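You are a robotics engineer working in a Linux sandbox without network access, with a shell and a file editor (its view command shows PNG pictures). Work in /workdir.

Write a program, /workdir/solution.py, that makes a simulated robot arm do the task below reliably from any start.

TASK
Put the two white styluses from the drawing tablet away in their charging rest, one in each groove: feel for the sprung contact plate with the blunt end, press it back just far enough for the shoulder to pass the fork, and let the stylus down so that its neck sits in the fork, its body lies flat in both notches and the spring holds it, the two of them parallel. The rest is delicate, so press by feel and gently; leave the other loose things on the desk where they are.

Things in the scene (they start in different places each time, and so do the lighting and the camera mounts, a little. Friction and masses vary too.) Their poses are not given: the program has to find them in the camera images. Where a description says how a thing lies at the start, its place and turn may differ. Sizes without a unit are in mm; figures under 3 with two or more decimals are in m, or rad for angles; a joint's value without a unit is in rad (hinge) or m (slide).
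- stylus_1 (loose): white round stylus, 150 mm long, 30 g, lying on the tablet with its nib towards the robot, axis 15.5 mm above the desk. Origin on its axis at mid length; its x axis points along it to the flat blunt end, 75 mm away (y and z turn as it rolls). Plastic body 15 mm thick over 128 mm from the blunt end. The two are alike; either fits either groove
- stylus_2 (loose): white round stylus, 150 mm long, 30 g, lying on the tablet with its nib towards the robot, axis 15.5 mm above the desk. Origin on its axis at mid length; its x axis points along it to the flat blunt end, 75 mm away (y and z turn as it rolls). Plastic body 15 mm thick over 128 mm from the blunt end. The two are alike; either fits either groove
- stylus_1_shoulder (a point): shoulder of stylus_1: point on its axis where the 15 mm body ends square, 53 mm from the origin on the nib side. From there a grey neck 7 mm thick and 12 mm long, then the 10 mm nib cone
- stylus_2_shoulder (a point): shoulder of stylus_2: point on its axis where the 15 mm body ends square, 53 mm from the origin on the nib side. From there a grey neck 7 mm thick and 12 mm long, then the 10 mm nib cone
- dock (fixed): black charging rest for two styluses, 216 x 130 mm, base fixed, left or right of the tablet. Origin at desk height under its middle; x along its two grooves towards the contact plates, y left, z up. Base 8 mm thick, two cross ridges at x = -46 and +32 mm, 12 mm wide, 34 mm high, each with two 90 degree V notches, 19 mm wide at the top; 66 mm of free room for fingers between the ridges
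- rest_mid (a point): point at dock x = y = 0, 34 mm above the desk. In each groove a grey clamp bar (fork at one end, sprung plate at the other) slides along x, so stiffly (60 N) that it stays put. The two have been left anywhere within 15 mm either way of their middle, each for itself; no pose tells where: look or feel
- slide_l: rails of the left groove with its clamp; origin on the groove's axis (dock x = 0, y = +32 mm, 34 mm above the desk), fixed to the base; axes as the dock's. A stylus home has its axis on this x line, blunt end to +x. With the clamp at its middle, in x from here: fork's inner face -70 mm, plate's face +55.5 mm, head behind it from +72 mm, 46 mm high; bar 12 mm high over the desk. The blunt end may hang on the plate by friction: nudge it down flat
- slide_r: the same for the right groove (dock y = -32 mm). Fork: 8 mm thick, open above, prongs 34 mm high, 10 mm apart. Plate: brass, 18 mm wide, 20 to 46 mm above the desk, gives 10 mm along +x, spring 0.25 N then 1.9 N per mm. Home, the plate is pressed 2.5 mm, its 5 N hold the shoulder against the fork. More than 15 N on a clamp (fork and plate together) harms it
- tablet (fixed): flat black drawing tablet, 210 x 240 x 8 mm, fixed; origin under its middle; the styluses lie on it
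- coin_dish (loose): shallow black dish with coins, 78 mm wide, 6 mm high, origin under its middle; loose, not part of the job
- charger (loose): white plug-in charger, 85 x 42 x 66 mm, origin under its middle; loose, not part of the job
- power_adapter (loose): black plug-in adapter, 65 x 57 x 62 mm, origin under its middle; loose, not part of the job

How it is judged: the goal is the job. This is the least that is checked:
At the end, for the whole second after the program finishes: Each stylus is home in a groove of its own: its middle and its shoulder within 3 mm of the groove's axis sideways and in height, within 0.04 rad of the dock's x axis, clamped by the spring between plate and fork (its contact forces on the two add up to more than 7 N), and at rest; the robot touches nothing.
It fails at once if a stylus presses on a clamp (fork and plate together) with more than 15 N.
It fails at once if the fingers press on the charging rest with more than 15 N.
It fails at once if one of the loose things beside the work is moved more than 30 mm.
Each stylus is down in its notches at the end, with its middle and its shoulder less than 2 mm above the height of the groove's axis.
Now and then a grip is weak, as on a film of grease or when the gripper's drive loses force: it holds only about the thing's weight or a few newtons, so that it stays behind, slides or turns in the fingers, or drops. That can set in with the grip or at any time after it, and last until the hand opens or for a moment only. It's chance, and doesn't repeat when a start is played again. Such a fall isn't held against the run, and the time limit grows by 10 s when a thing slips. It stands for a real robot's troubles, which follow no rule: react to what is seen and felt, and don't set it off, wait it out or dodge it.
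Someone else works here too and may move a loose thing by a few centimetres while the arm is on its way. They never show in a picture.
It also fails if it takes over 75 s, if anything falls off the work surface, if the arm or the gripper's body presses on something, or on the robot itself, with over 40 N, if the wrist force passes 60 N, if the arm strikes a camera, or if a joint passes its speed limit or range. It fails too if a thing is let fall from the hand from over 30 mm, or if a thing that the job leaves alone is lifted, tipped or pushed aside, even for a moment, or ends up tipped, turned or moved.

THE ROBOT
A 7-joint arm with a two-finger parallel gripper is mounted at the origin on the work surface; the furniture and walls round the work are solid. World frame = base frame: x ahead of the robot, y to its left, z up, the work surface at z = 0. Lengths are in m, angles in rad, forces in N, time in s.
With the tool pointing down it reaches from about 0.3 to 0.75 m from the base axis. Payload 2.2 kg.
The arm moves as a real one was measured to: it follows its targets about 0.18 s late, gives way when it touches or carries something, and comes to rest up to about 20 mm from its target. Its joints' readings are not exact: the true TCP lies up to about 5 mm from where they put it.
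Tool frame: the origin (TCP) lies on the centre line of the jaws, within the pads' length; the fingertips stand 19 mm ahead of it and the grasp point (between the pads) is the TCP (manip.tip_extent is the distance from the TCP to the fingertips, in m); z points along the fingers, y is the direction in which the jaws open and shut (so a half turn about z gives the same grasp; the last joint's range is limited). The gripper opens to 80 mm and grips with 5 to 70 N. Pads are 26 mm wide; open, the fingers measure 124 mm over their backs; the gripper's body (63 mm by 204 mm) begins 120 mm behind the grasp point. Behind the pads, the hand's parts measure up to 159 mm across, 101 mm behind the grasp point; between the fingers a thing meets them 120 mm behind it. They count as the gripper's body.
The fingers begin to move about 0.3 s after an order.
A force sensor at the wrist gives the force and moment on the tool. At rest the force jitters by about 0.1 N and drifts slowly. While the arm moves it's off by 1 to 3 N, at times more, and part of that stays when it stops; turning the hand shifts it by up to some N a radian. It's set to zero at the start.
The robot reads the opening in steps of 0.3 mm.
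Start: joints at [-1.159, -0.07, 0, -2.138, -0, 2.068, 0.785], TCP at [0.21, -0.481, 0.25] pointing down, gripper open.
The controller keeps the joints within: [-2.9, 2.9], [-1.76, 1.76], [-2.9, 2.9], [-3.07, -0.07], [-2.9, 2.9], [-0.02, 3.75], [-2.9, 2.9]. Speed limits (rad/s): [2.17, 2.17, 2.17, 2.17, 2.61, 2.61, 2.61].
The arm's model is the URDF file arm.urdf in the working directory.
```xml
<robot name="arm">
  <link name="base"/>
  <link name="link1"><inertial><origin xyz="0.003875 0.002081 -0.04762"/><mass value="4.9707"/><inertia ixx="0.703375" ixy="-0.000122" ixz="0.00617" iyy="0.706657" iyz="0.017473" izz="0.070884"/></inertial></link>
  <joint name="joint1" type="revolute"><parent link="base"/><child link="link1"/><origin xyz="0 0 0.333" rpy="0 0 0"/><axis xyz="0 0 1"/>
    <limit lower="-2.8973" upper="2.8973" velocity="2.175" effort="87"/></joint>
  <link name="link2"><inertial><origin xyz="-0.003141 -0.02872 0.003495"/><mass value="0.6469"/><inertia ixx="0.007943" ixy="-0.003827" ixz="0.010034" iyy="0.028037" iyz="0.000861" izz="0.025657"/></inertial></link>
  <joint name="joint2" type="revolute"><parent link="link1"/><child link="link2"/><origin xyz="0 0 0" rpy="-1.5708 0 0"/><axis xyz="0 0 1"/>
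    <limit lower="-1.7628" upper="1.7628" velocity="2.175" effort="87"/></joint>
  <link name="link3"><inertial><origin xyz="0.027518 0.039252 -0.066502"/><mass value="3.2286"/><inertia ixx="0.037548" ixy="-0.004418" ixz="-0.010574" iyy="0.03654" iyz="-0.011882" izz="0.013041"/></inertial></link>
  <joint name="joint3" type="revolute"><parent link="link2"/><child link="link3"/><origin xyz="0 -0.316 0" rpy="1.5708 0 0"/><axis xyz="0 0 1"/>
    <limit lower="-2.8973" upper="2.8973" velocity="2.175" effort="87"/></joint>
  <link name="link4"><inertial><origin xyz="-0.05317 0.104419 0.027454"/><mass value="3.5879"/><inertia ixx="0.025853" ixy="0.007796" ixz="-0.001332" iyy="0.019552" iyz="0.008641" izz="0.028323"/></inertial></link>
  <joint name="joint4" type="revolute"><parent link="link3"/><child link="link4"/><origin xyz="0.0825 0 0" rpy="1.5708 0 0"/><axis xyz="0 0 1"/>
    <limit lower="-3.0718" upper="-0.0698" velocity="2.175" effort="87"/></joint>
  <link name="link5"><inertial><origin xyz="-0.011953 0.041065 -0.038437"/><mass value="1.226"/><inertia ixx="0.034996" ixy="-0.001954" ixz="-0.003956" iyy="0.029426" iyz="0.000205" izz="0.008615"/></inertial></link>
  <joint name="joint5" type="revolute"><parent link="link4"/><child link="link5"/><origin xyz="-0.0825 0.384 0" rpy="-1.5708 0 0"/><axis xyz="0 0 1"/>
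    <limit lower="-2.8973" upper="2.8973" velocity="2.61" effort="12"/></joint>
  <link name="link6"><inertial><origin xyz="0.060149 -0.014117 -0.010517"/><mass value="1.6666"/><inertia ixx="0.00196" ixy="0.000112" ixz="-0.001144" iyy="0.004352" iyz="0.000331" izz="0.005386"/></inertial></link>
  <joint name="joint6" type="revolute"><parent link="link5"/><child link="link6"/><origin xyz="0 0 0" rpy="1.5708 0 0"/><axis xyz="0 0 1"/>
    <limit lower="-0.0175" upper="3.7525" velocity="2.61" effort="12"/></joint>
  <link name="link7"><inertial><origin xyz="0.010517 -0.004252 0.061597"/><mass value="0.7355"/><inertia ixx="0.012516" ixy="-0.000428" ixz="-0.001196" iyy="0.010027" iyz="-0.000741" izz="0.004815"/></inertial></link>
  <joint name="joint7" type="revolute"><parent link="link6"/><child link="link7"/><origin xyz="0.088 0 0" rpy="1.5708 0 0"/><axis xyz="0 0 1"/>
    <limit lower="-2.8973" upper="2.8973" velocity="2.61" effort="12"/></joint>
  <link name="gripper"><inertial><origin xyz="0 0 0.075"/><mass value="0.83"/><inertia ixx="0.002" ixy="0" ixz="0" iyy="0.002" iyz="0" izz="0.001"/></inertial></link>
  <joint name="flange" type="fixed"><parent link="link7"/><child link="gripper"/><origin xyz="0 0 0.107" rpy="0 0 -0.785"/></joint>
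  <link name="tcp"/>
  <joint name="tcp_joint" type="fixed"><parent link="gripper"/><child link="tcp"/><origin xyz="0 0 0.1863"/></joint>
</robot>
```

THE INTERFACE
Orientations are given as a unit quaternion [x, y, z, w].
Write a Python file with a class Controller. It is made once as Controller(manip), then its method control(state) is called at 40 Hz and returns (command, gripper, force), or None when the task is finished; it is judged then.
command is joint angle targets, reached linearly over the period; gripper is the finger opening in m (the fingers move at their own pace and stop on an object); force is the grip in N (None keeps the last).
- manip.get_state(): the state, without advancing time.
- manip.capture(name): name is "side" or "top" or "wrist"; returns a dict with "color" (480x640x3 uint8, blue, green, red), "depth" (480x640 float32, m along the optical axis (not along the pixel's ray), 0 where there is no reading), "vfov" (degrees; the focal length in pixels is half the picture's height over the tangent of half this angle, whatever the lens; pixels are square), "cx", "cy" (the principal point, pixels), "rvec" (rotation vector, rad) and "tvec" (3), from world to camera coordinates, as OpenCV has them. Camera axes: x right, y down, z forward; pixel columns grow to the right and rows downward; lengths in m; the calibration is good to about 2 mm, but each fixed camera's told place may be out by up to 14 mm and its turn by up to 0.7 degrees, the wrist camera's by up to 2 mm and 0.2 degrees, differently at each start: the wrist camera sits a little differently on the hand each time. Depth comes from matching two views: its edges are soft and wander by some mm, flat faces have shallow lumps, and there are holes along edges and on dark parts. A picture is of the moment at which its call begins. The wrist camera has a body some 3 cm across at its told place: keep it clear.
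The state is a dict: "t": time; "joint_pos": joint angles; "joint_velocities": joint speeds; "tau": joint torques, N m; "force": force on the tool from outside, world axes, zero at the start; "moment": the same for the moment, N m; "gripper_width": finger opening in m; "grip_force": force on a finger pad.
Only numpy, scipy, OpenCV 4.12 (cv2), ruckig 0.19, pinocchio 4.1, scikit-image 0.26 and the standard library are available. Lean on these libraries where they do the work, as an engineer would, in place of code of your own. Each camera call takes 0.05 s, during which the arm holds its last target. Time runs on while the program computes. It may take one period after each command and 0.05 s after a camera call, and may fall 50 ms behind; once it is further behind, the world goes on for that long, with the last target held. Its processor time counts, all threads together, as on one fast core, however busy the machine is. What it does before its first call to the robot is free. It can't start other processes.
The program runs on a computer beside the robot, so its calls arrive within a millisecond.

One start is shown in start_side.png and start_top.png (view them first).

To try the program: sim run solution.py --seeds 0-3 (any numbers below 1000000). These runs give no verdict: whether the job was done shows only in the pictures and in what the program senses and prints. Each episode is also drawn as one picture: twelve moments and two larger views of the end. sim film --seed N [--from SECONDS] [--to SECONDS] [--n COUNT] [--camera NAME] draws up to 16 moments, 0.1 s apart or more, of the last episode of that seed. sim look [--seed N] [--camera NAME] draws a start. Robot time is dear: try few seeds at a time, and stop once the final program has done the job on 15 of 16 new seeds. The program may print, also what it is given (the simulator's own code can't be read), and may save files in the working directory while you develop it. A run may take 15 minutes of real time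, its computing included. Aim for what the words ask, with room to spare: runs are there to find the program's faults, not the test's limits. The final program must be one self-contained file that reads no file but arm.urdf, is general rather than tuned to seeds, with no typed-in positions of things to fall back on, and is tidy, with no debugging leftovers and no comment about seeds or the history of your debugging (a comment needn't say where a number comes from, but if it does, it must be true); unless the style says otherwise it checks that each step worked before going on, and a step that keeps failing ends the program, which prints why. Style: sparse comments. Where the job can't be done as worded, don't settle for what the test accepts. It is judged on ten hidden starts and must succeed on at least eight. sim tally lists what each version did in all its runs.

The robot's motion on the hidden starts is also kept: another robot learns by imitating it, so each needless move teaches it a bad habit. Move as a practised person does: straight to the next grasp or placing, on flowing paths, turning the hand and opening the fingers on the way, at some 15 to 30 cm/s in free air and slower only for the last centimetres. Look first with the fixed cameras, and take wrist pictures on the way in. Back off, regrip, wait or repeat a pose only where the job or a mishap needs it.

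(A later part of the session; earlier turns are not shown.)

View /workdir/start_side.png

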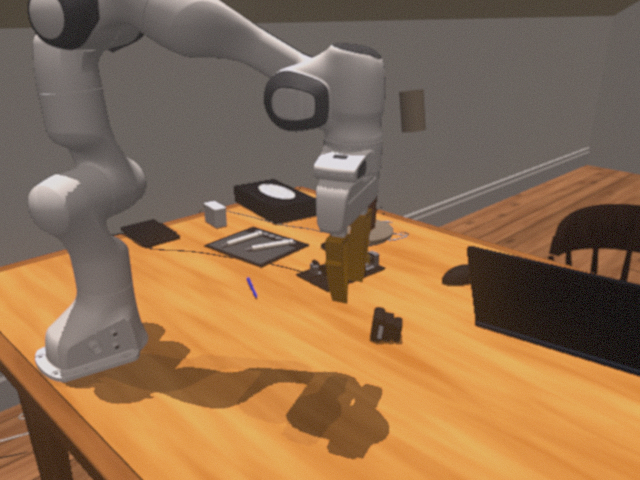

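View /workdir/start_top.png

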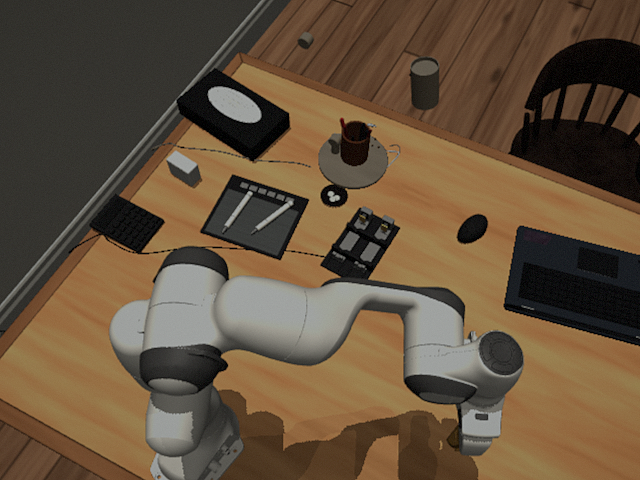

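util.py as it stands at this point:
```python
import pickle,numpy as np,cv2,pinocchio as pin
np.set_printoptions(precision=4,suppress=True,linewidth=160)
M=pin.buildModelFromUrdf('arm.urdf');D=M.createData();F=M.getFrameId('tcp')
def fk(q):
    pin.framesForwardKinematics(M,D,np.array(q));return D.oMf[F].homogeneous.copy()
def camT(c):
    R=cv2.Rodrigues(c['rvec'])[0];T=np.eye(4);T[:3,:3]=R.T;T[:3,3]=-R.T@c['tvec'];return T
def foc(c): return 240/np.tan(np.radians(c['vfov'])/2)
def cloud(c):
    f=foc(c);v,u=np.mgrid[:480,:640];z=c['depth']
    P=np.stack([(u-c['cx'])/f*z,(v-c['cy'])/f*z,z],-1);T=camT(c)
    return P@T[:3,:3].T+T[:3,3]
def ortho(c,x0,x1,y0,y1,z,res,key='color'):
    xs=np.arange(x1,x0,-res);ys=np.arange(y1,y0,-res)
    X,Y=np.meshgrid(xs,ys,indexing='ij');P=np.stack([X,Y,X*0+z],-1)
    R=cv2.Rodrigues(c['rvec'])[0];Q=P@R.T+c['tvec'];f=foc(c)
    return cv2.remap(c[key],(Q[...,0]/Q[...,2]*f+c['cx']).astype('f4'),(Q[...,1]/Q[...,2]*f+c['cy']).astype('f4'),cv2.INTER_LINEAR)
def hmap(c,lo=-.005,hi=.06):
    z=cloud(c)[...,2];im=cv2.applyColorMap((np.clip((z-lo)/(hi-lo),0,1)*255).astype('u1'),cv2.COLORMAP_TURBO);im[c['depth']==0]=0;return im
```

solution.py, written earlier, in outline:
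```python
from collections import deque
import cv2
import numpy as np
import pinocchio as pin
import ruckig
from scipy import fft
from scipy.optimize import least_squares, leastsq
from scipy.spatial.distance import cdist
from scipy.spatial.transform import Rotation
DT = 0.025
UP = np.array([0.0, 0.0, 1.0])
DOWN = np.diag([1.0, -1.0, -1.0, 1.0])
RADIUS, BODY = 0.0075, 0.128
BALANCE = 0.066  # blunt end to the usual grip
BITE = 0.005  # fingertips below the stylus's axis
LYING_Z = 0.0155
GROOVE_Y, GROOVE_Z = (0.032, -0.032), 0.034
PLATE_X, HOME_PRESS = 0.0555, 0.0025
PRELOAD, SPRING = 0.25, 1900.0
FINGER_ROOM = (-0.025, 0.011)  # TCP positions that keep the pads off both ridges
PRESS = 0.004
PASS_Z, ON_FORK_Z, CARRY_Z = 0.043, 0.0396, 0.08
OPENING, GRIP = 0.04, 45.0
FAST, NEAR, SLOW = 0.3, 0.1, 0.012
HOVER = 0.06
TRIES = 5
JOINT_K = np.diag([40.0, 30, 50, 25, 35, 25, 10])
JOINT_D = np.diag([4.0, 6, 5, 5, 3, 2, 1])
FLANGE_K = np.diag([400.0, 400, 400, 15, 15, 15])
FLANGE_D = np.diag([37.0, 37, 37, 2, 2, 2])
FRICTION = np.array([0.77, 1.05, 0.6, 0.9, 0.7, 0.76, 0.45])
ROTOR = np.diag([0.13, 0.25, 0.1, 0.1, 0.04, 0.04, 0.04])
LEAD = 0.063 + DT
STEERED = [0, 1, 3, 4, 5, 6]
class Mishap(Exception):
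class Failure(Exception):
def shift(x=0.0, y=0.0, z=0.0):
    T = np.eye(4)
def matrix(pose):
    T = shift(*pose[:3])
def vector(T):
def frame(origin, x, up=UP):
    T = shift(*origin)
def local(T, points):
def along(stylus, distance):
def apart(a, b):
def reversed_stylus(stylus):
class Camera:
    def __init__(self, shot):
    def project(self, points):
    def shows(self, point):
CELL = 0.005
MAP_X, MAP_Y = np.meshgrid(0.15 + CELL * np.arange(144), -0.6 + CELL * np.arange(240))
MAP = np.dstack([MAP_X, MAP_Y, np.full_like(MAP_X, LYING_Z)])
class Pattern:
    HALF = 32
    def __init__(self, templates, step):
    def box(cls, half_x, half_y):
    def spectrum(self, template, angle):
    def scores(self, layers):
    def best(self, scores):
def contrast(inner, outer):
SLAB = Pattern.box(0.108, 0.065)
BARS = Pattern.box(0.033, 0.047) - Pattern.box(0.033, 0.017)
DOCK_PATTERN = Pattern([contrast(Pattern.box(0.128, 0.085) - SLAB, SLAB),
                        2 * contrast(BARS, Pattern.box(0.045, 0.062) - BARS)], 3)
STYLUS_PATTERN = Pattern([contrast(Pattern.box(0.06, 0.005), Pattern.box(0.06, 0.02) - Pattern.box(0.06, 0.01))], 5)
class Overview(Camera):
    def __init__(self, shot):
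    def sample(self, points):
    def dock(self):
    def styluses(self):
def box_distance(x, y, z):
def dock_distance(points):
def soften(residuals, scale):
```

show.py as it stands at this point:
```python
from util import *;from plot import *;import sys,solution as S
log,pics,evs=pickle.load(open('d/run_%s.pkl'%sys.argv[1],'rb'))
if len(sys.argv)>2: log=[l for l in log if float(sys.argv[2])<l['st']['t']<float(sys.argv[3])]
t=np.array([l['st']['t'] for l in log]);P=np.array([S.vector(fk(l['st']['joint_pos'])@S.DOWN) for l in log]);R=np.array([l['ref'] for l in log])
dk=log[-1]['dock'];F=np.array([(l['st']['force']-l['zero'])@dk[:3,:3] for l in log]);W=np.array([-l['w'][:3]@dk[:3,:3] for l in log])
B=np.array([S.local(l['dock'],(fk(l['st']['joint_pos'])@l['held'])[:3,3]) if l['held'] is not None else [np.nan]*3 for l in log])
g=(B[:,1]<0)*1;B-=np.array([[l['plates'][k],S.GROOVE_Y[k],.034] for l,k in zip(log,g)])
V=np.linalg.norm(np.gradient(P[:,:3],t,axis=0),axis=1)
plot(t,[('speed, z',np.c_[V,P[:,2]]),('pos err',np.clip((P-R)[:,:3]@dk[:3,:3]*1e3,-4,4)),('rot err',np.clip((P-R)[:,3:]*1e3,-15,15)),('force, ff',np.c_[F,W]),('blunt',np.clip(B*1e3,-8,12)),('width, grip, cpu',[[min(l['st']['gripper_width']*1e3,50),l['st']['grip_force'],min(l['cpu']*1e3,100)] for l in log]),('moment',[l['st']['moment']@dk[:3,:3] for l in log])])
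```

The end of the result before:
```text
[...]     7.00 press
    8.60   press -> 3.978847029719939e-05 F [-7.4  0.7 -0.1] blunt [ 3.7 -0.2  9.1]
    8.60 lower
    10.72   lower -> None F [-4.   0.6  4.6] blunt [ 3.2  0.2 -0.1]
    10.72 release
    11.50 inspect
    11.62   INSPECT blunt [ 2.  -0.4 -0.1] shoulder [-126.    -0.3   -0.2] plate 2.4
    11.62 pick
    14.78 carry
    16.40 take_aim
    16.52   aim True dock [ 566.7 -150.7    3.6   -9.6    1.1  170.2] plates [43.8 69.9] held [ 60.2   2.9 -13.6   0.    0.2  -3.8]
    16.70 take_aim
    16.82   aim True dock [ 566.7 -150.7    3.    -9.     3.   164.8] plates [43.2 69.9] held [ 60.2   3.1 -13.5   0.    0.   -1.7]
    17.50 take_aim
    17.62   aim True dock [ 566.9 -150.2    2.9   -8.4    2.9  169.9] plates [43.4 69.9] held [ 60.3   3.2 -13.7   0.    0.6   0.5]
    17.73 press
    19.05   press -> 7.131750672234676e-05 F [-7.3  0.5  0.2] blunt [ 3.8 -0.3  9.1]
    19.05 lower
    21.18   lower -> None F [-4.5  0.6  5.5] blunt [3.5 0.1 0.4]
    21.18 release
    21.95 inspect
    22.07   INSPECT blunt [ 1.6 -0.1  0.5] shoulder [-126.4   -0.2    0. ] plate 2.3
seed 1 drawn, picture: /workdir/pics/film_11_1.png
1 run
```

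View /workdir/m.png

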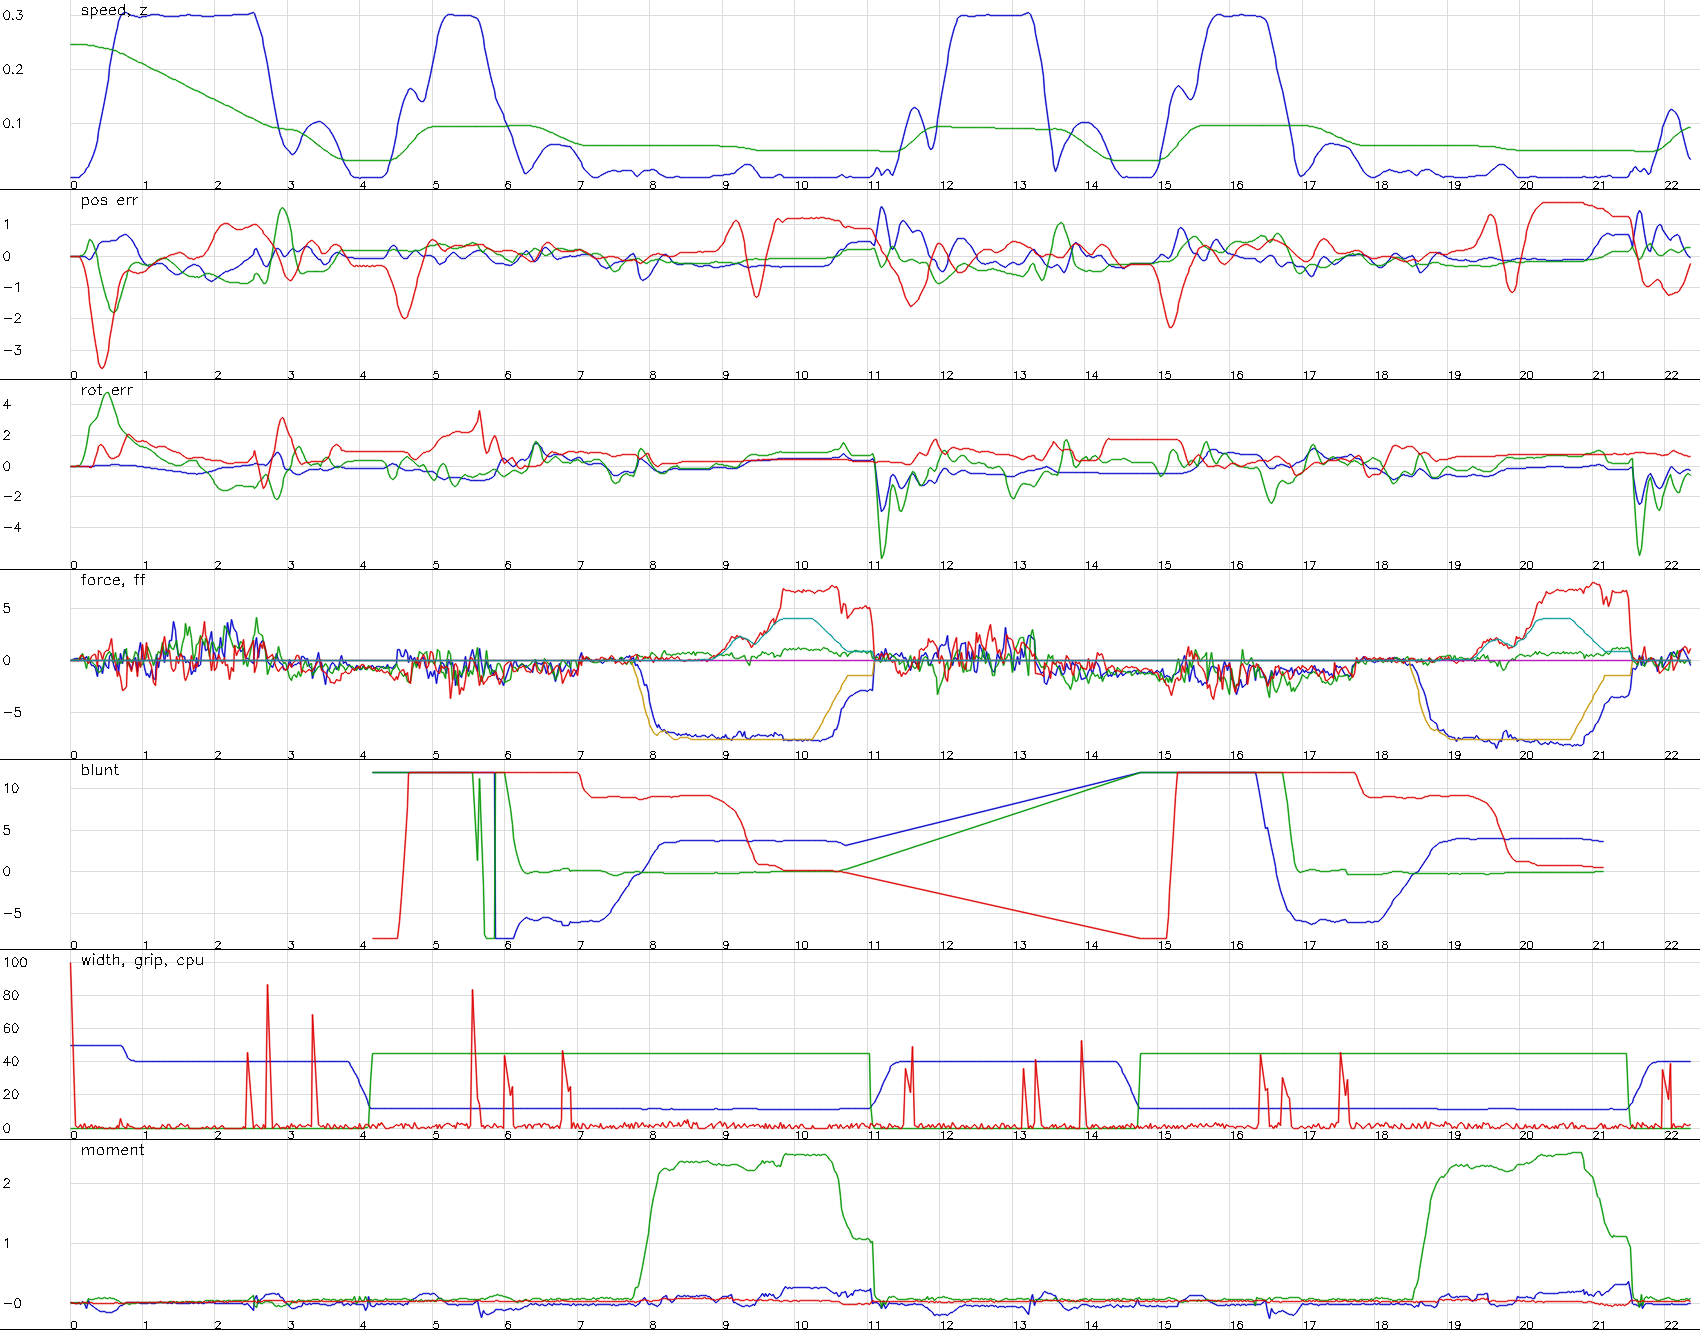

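```bash
cd /workdir; cat > pics.py <<'E'
from util import *;import sys
log,pics,evs=pickle.load(open('d/run_%s.pkl'%sys.argv[1],'rb'))
if len(sys.argv)>2: pics=[c for c in pics if float(sys.argv[2])<=c['st']['t']<float(sys.argv[3])]
I=[cv2.putText(cv2.resize(c['color'],(480,360)),'%.2f'%c['st']['t'],(5,20),0,.7,(0,0,255),2) for c in pics[:20]]
I+=[I[0]*0]*(-len(I)%4)
cv2.imwrite('m.png',np.vstack([np.hstack(I[i:i+4]) for i in range(0,len(I),4)]))
E
python pics.py 0
```

View /workdir/m.png

View /workdir/pics/film_11_1.png

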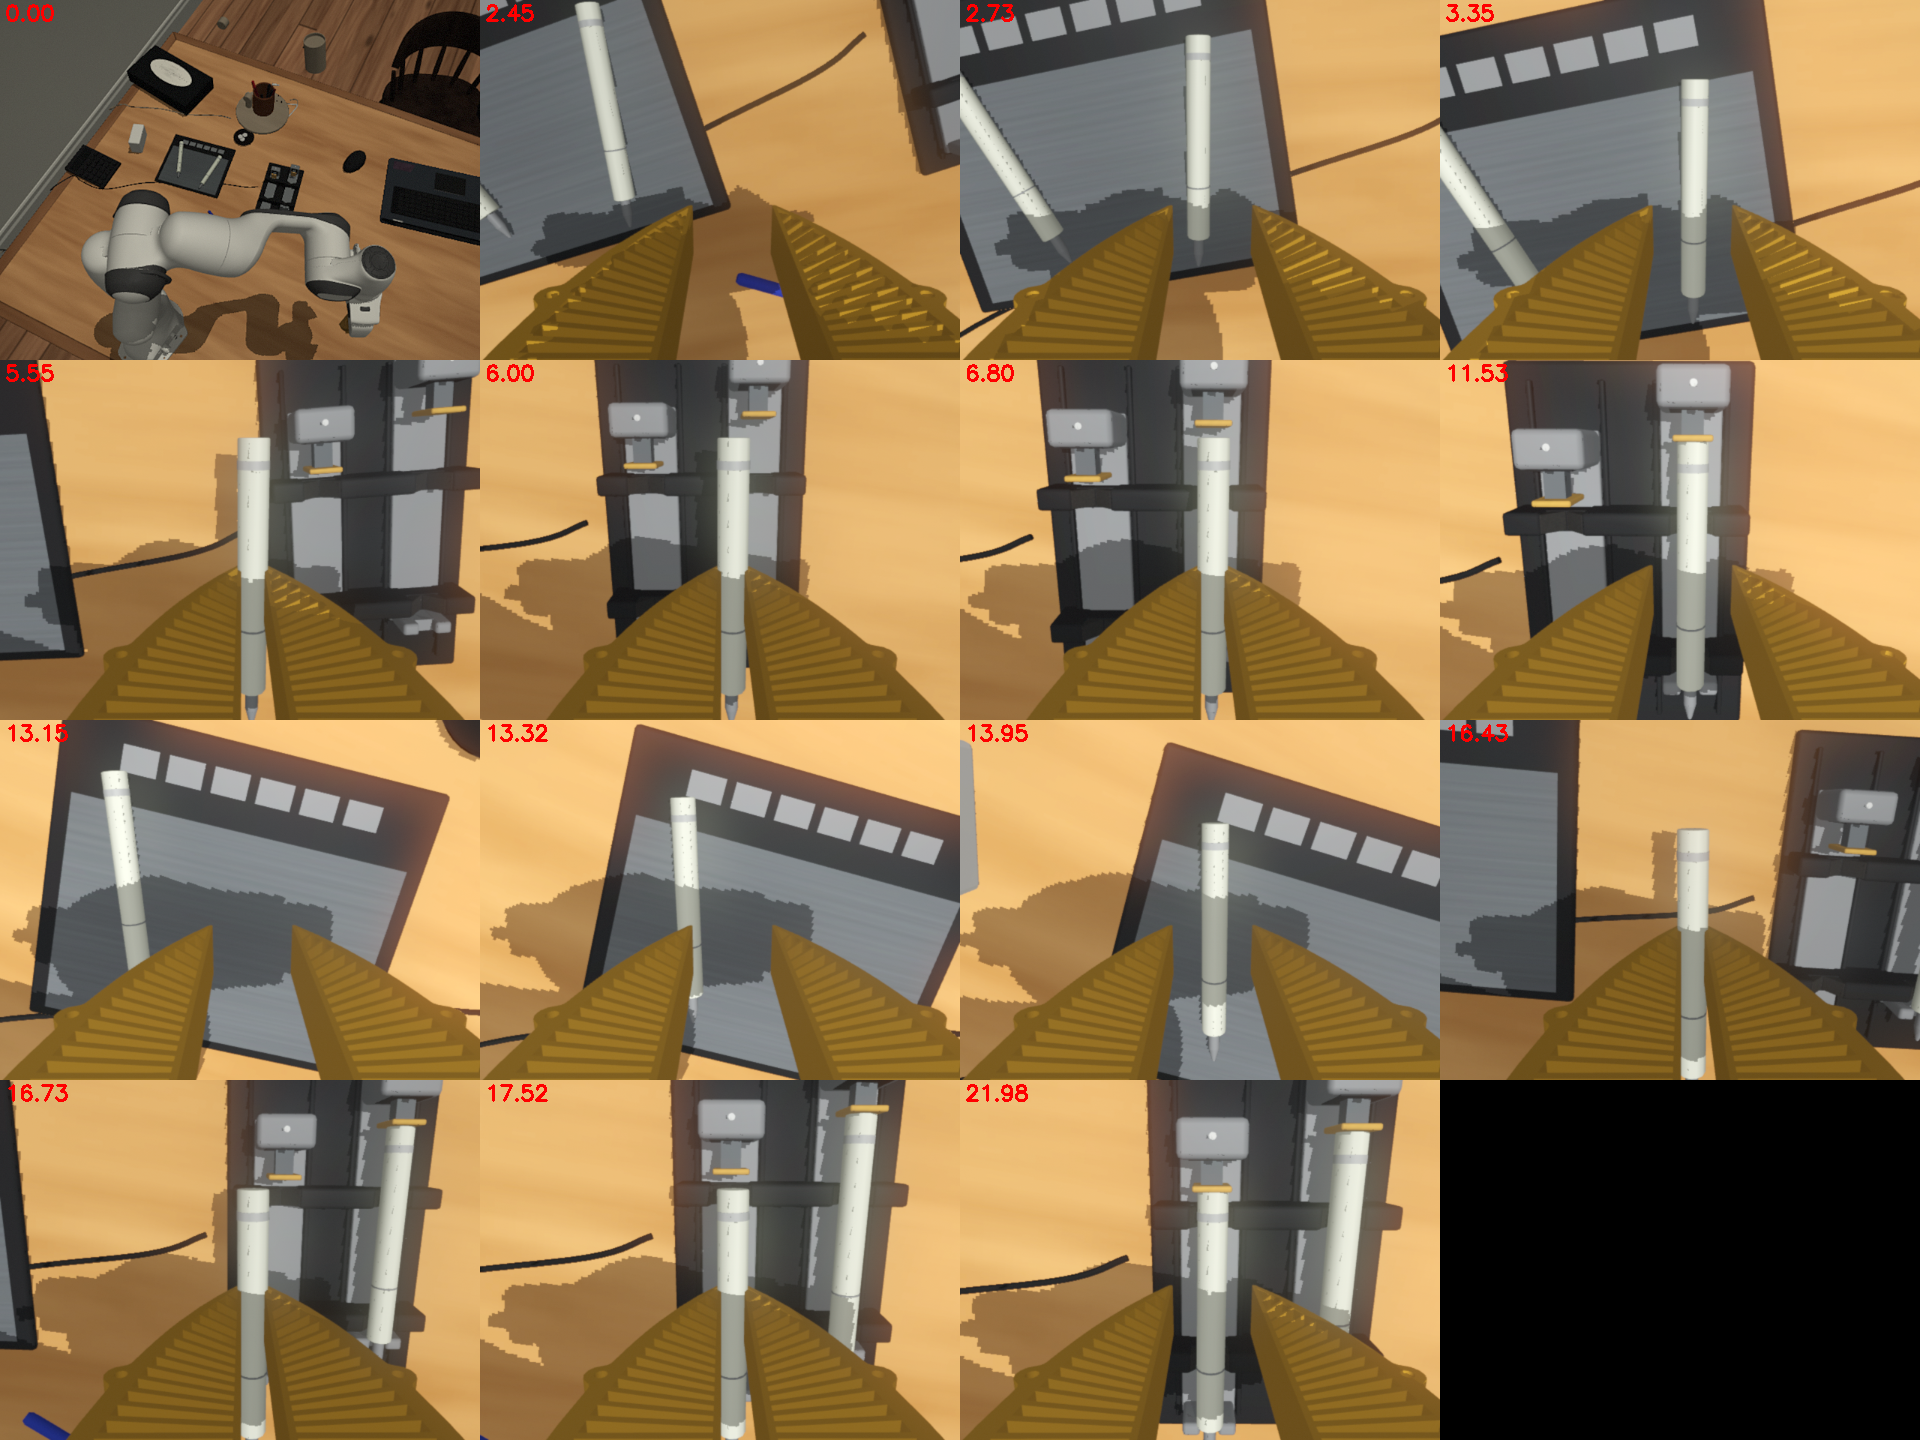

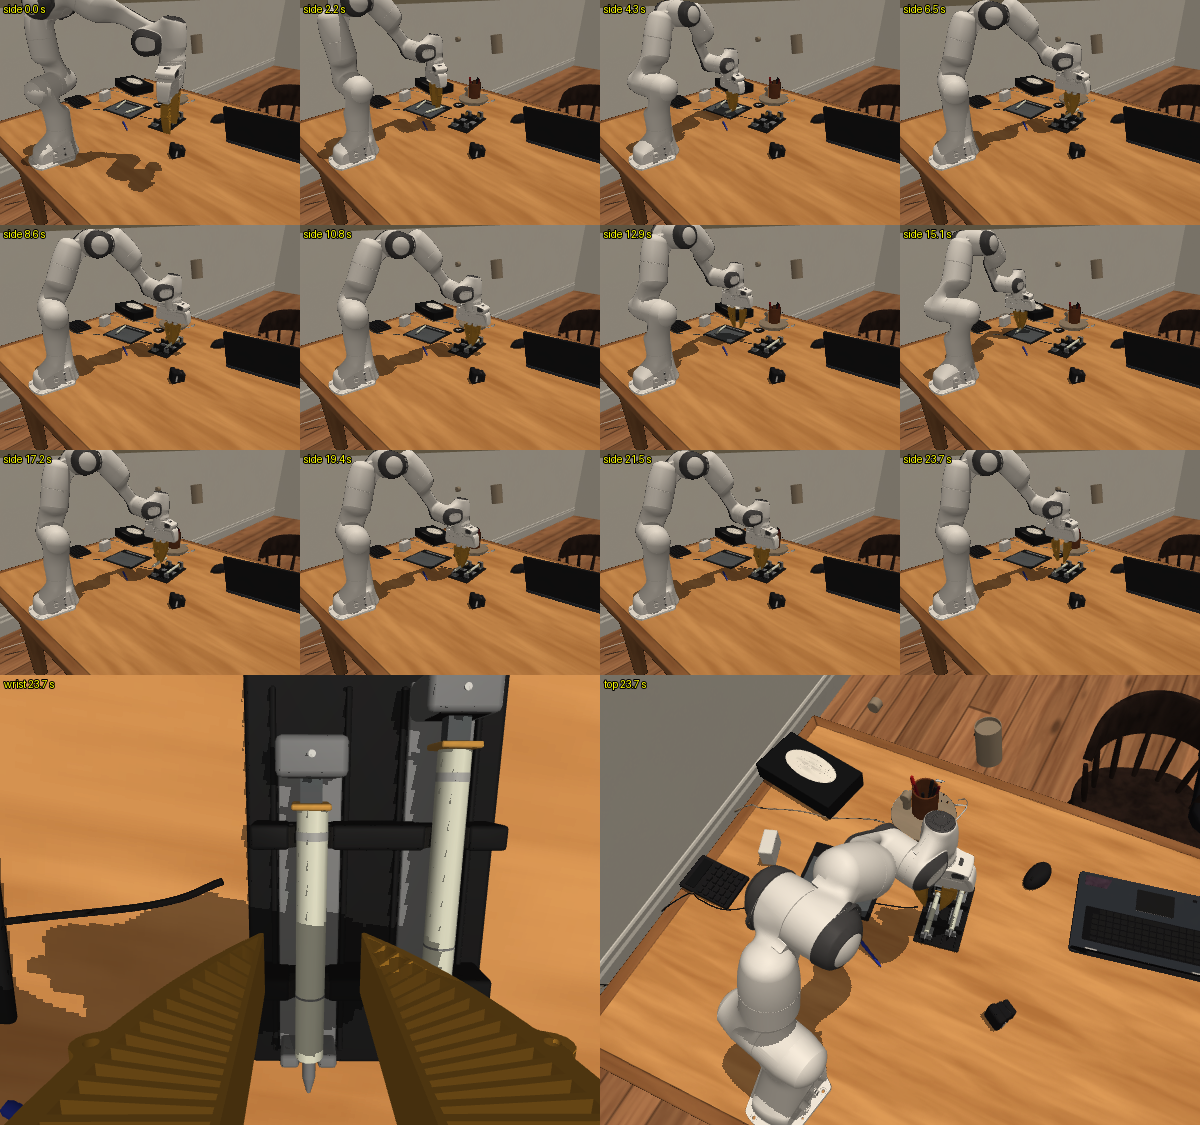

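```bash
cd /workdir; python -c "
from util import *;import solution as S
for i in range(9):
  d=pickle.load(open('d/start_%d.pkl'%i,'rb'));c=d['wrist'];c['depth']=cv2.medianBlur(c['depth'],5);T=fk(d['st']['joint_pos']);P=S.local(T,cloud(c))*1e3
  m=(c['depth']>0)&(P[...,2]<25);m=cv2.erode(m.astype('u1'),np.ones((5,5)))>0;Q=P[m]
  o=[]
  for sg in(1,-1):
    F=Q[Q[:,1]*sg>0];k=(F[:,2]>-25)&(F[:,2]<5)
    face=F[k&(abs(F[:,0])<6)]
    o+=[np.median(face[:,1]),np.percentile(F[k,0],80),np.percentile(F[:,2],99.8)]
  o=np.array(o);print(i,o.round(1),'centre',((o[0]+o[3])/2).round(1),c['cx'],c['cy'],c['vfov'])
im=np.full((700,1400,3),255,'u1')
for x,y,z in Q[::3]:
  if z>-90: im[int(550+z*6),int(450+y*6)]=0;im[int(550+z*6),min(1399,int(1150+x*6))]=0
cv2.line(im,(0,550+114),(1400,550+114),(0,0,255));
for u in(450-240,450+240,1150-78,1150+78):cv2.line(im,(u,0),(u,700),(0,0,255))
cv2.imwrite('m.png',im)
"
```

View /workdir/m.png

```text
0 [ 36.9  12.3  11.9 -43.2  12.2  10.3] centre -3.1 322.2274800366167 237.33086005563734 49.63854789741105
1 [ 38.6  11.5  11.9 -41.4  11.8  10.6] centre -1.4 322.2274800366167 237.33086005563734 49.63854789741105
2 [ 38.3  13.3  10.5 -41.5  13.5   9.6] centre -1.6 322.2274800366167 237.33086005563734 49.63854789741105
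3 [ 38.6  14.6  11.2 -41.2  15.   10.2] centre -1.3 322.2274800366167 237.33086005563734 49.63854789741105
4 [ 38.2  13.8  13.4 -41.7  13.7  10.2] centre -1.7 322.2274800366167 237.33086005563734 49.63854789741105
5 [ 39.   13.1  10.2 -41.   13.2   8.4] centre -1.0 322.2274800366167 237.33086005563734 49.63854789741105
6 [ 37.8  13.1  10.7 -42.1  13.    9.9] centre -2.1 322.2274800366167 237.33086005563734 49.63854789741105
7 [ 37.7  12.4  12.3 -42.4  12.6   9.9] centre -2.3 322.2274800366167 237.33086005563734 49.63854789741105
8 [ 39.1  13.3  11.3 -40.7  13.3  10.2] centre -0.8 322.2274800366167 237.33086005563734 49.63854789741105
```

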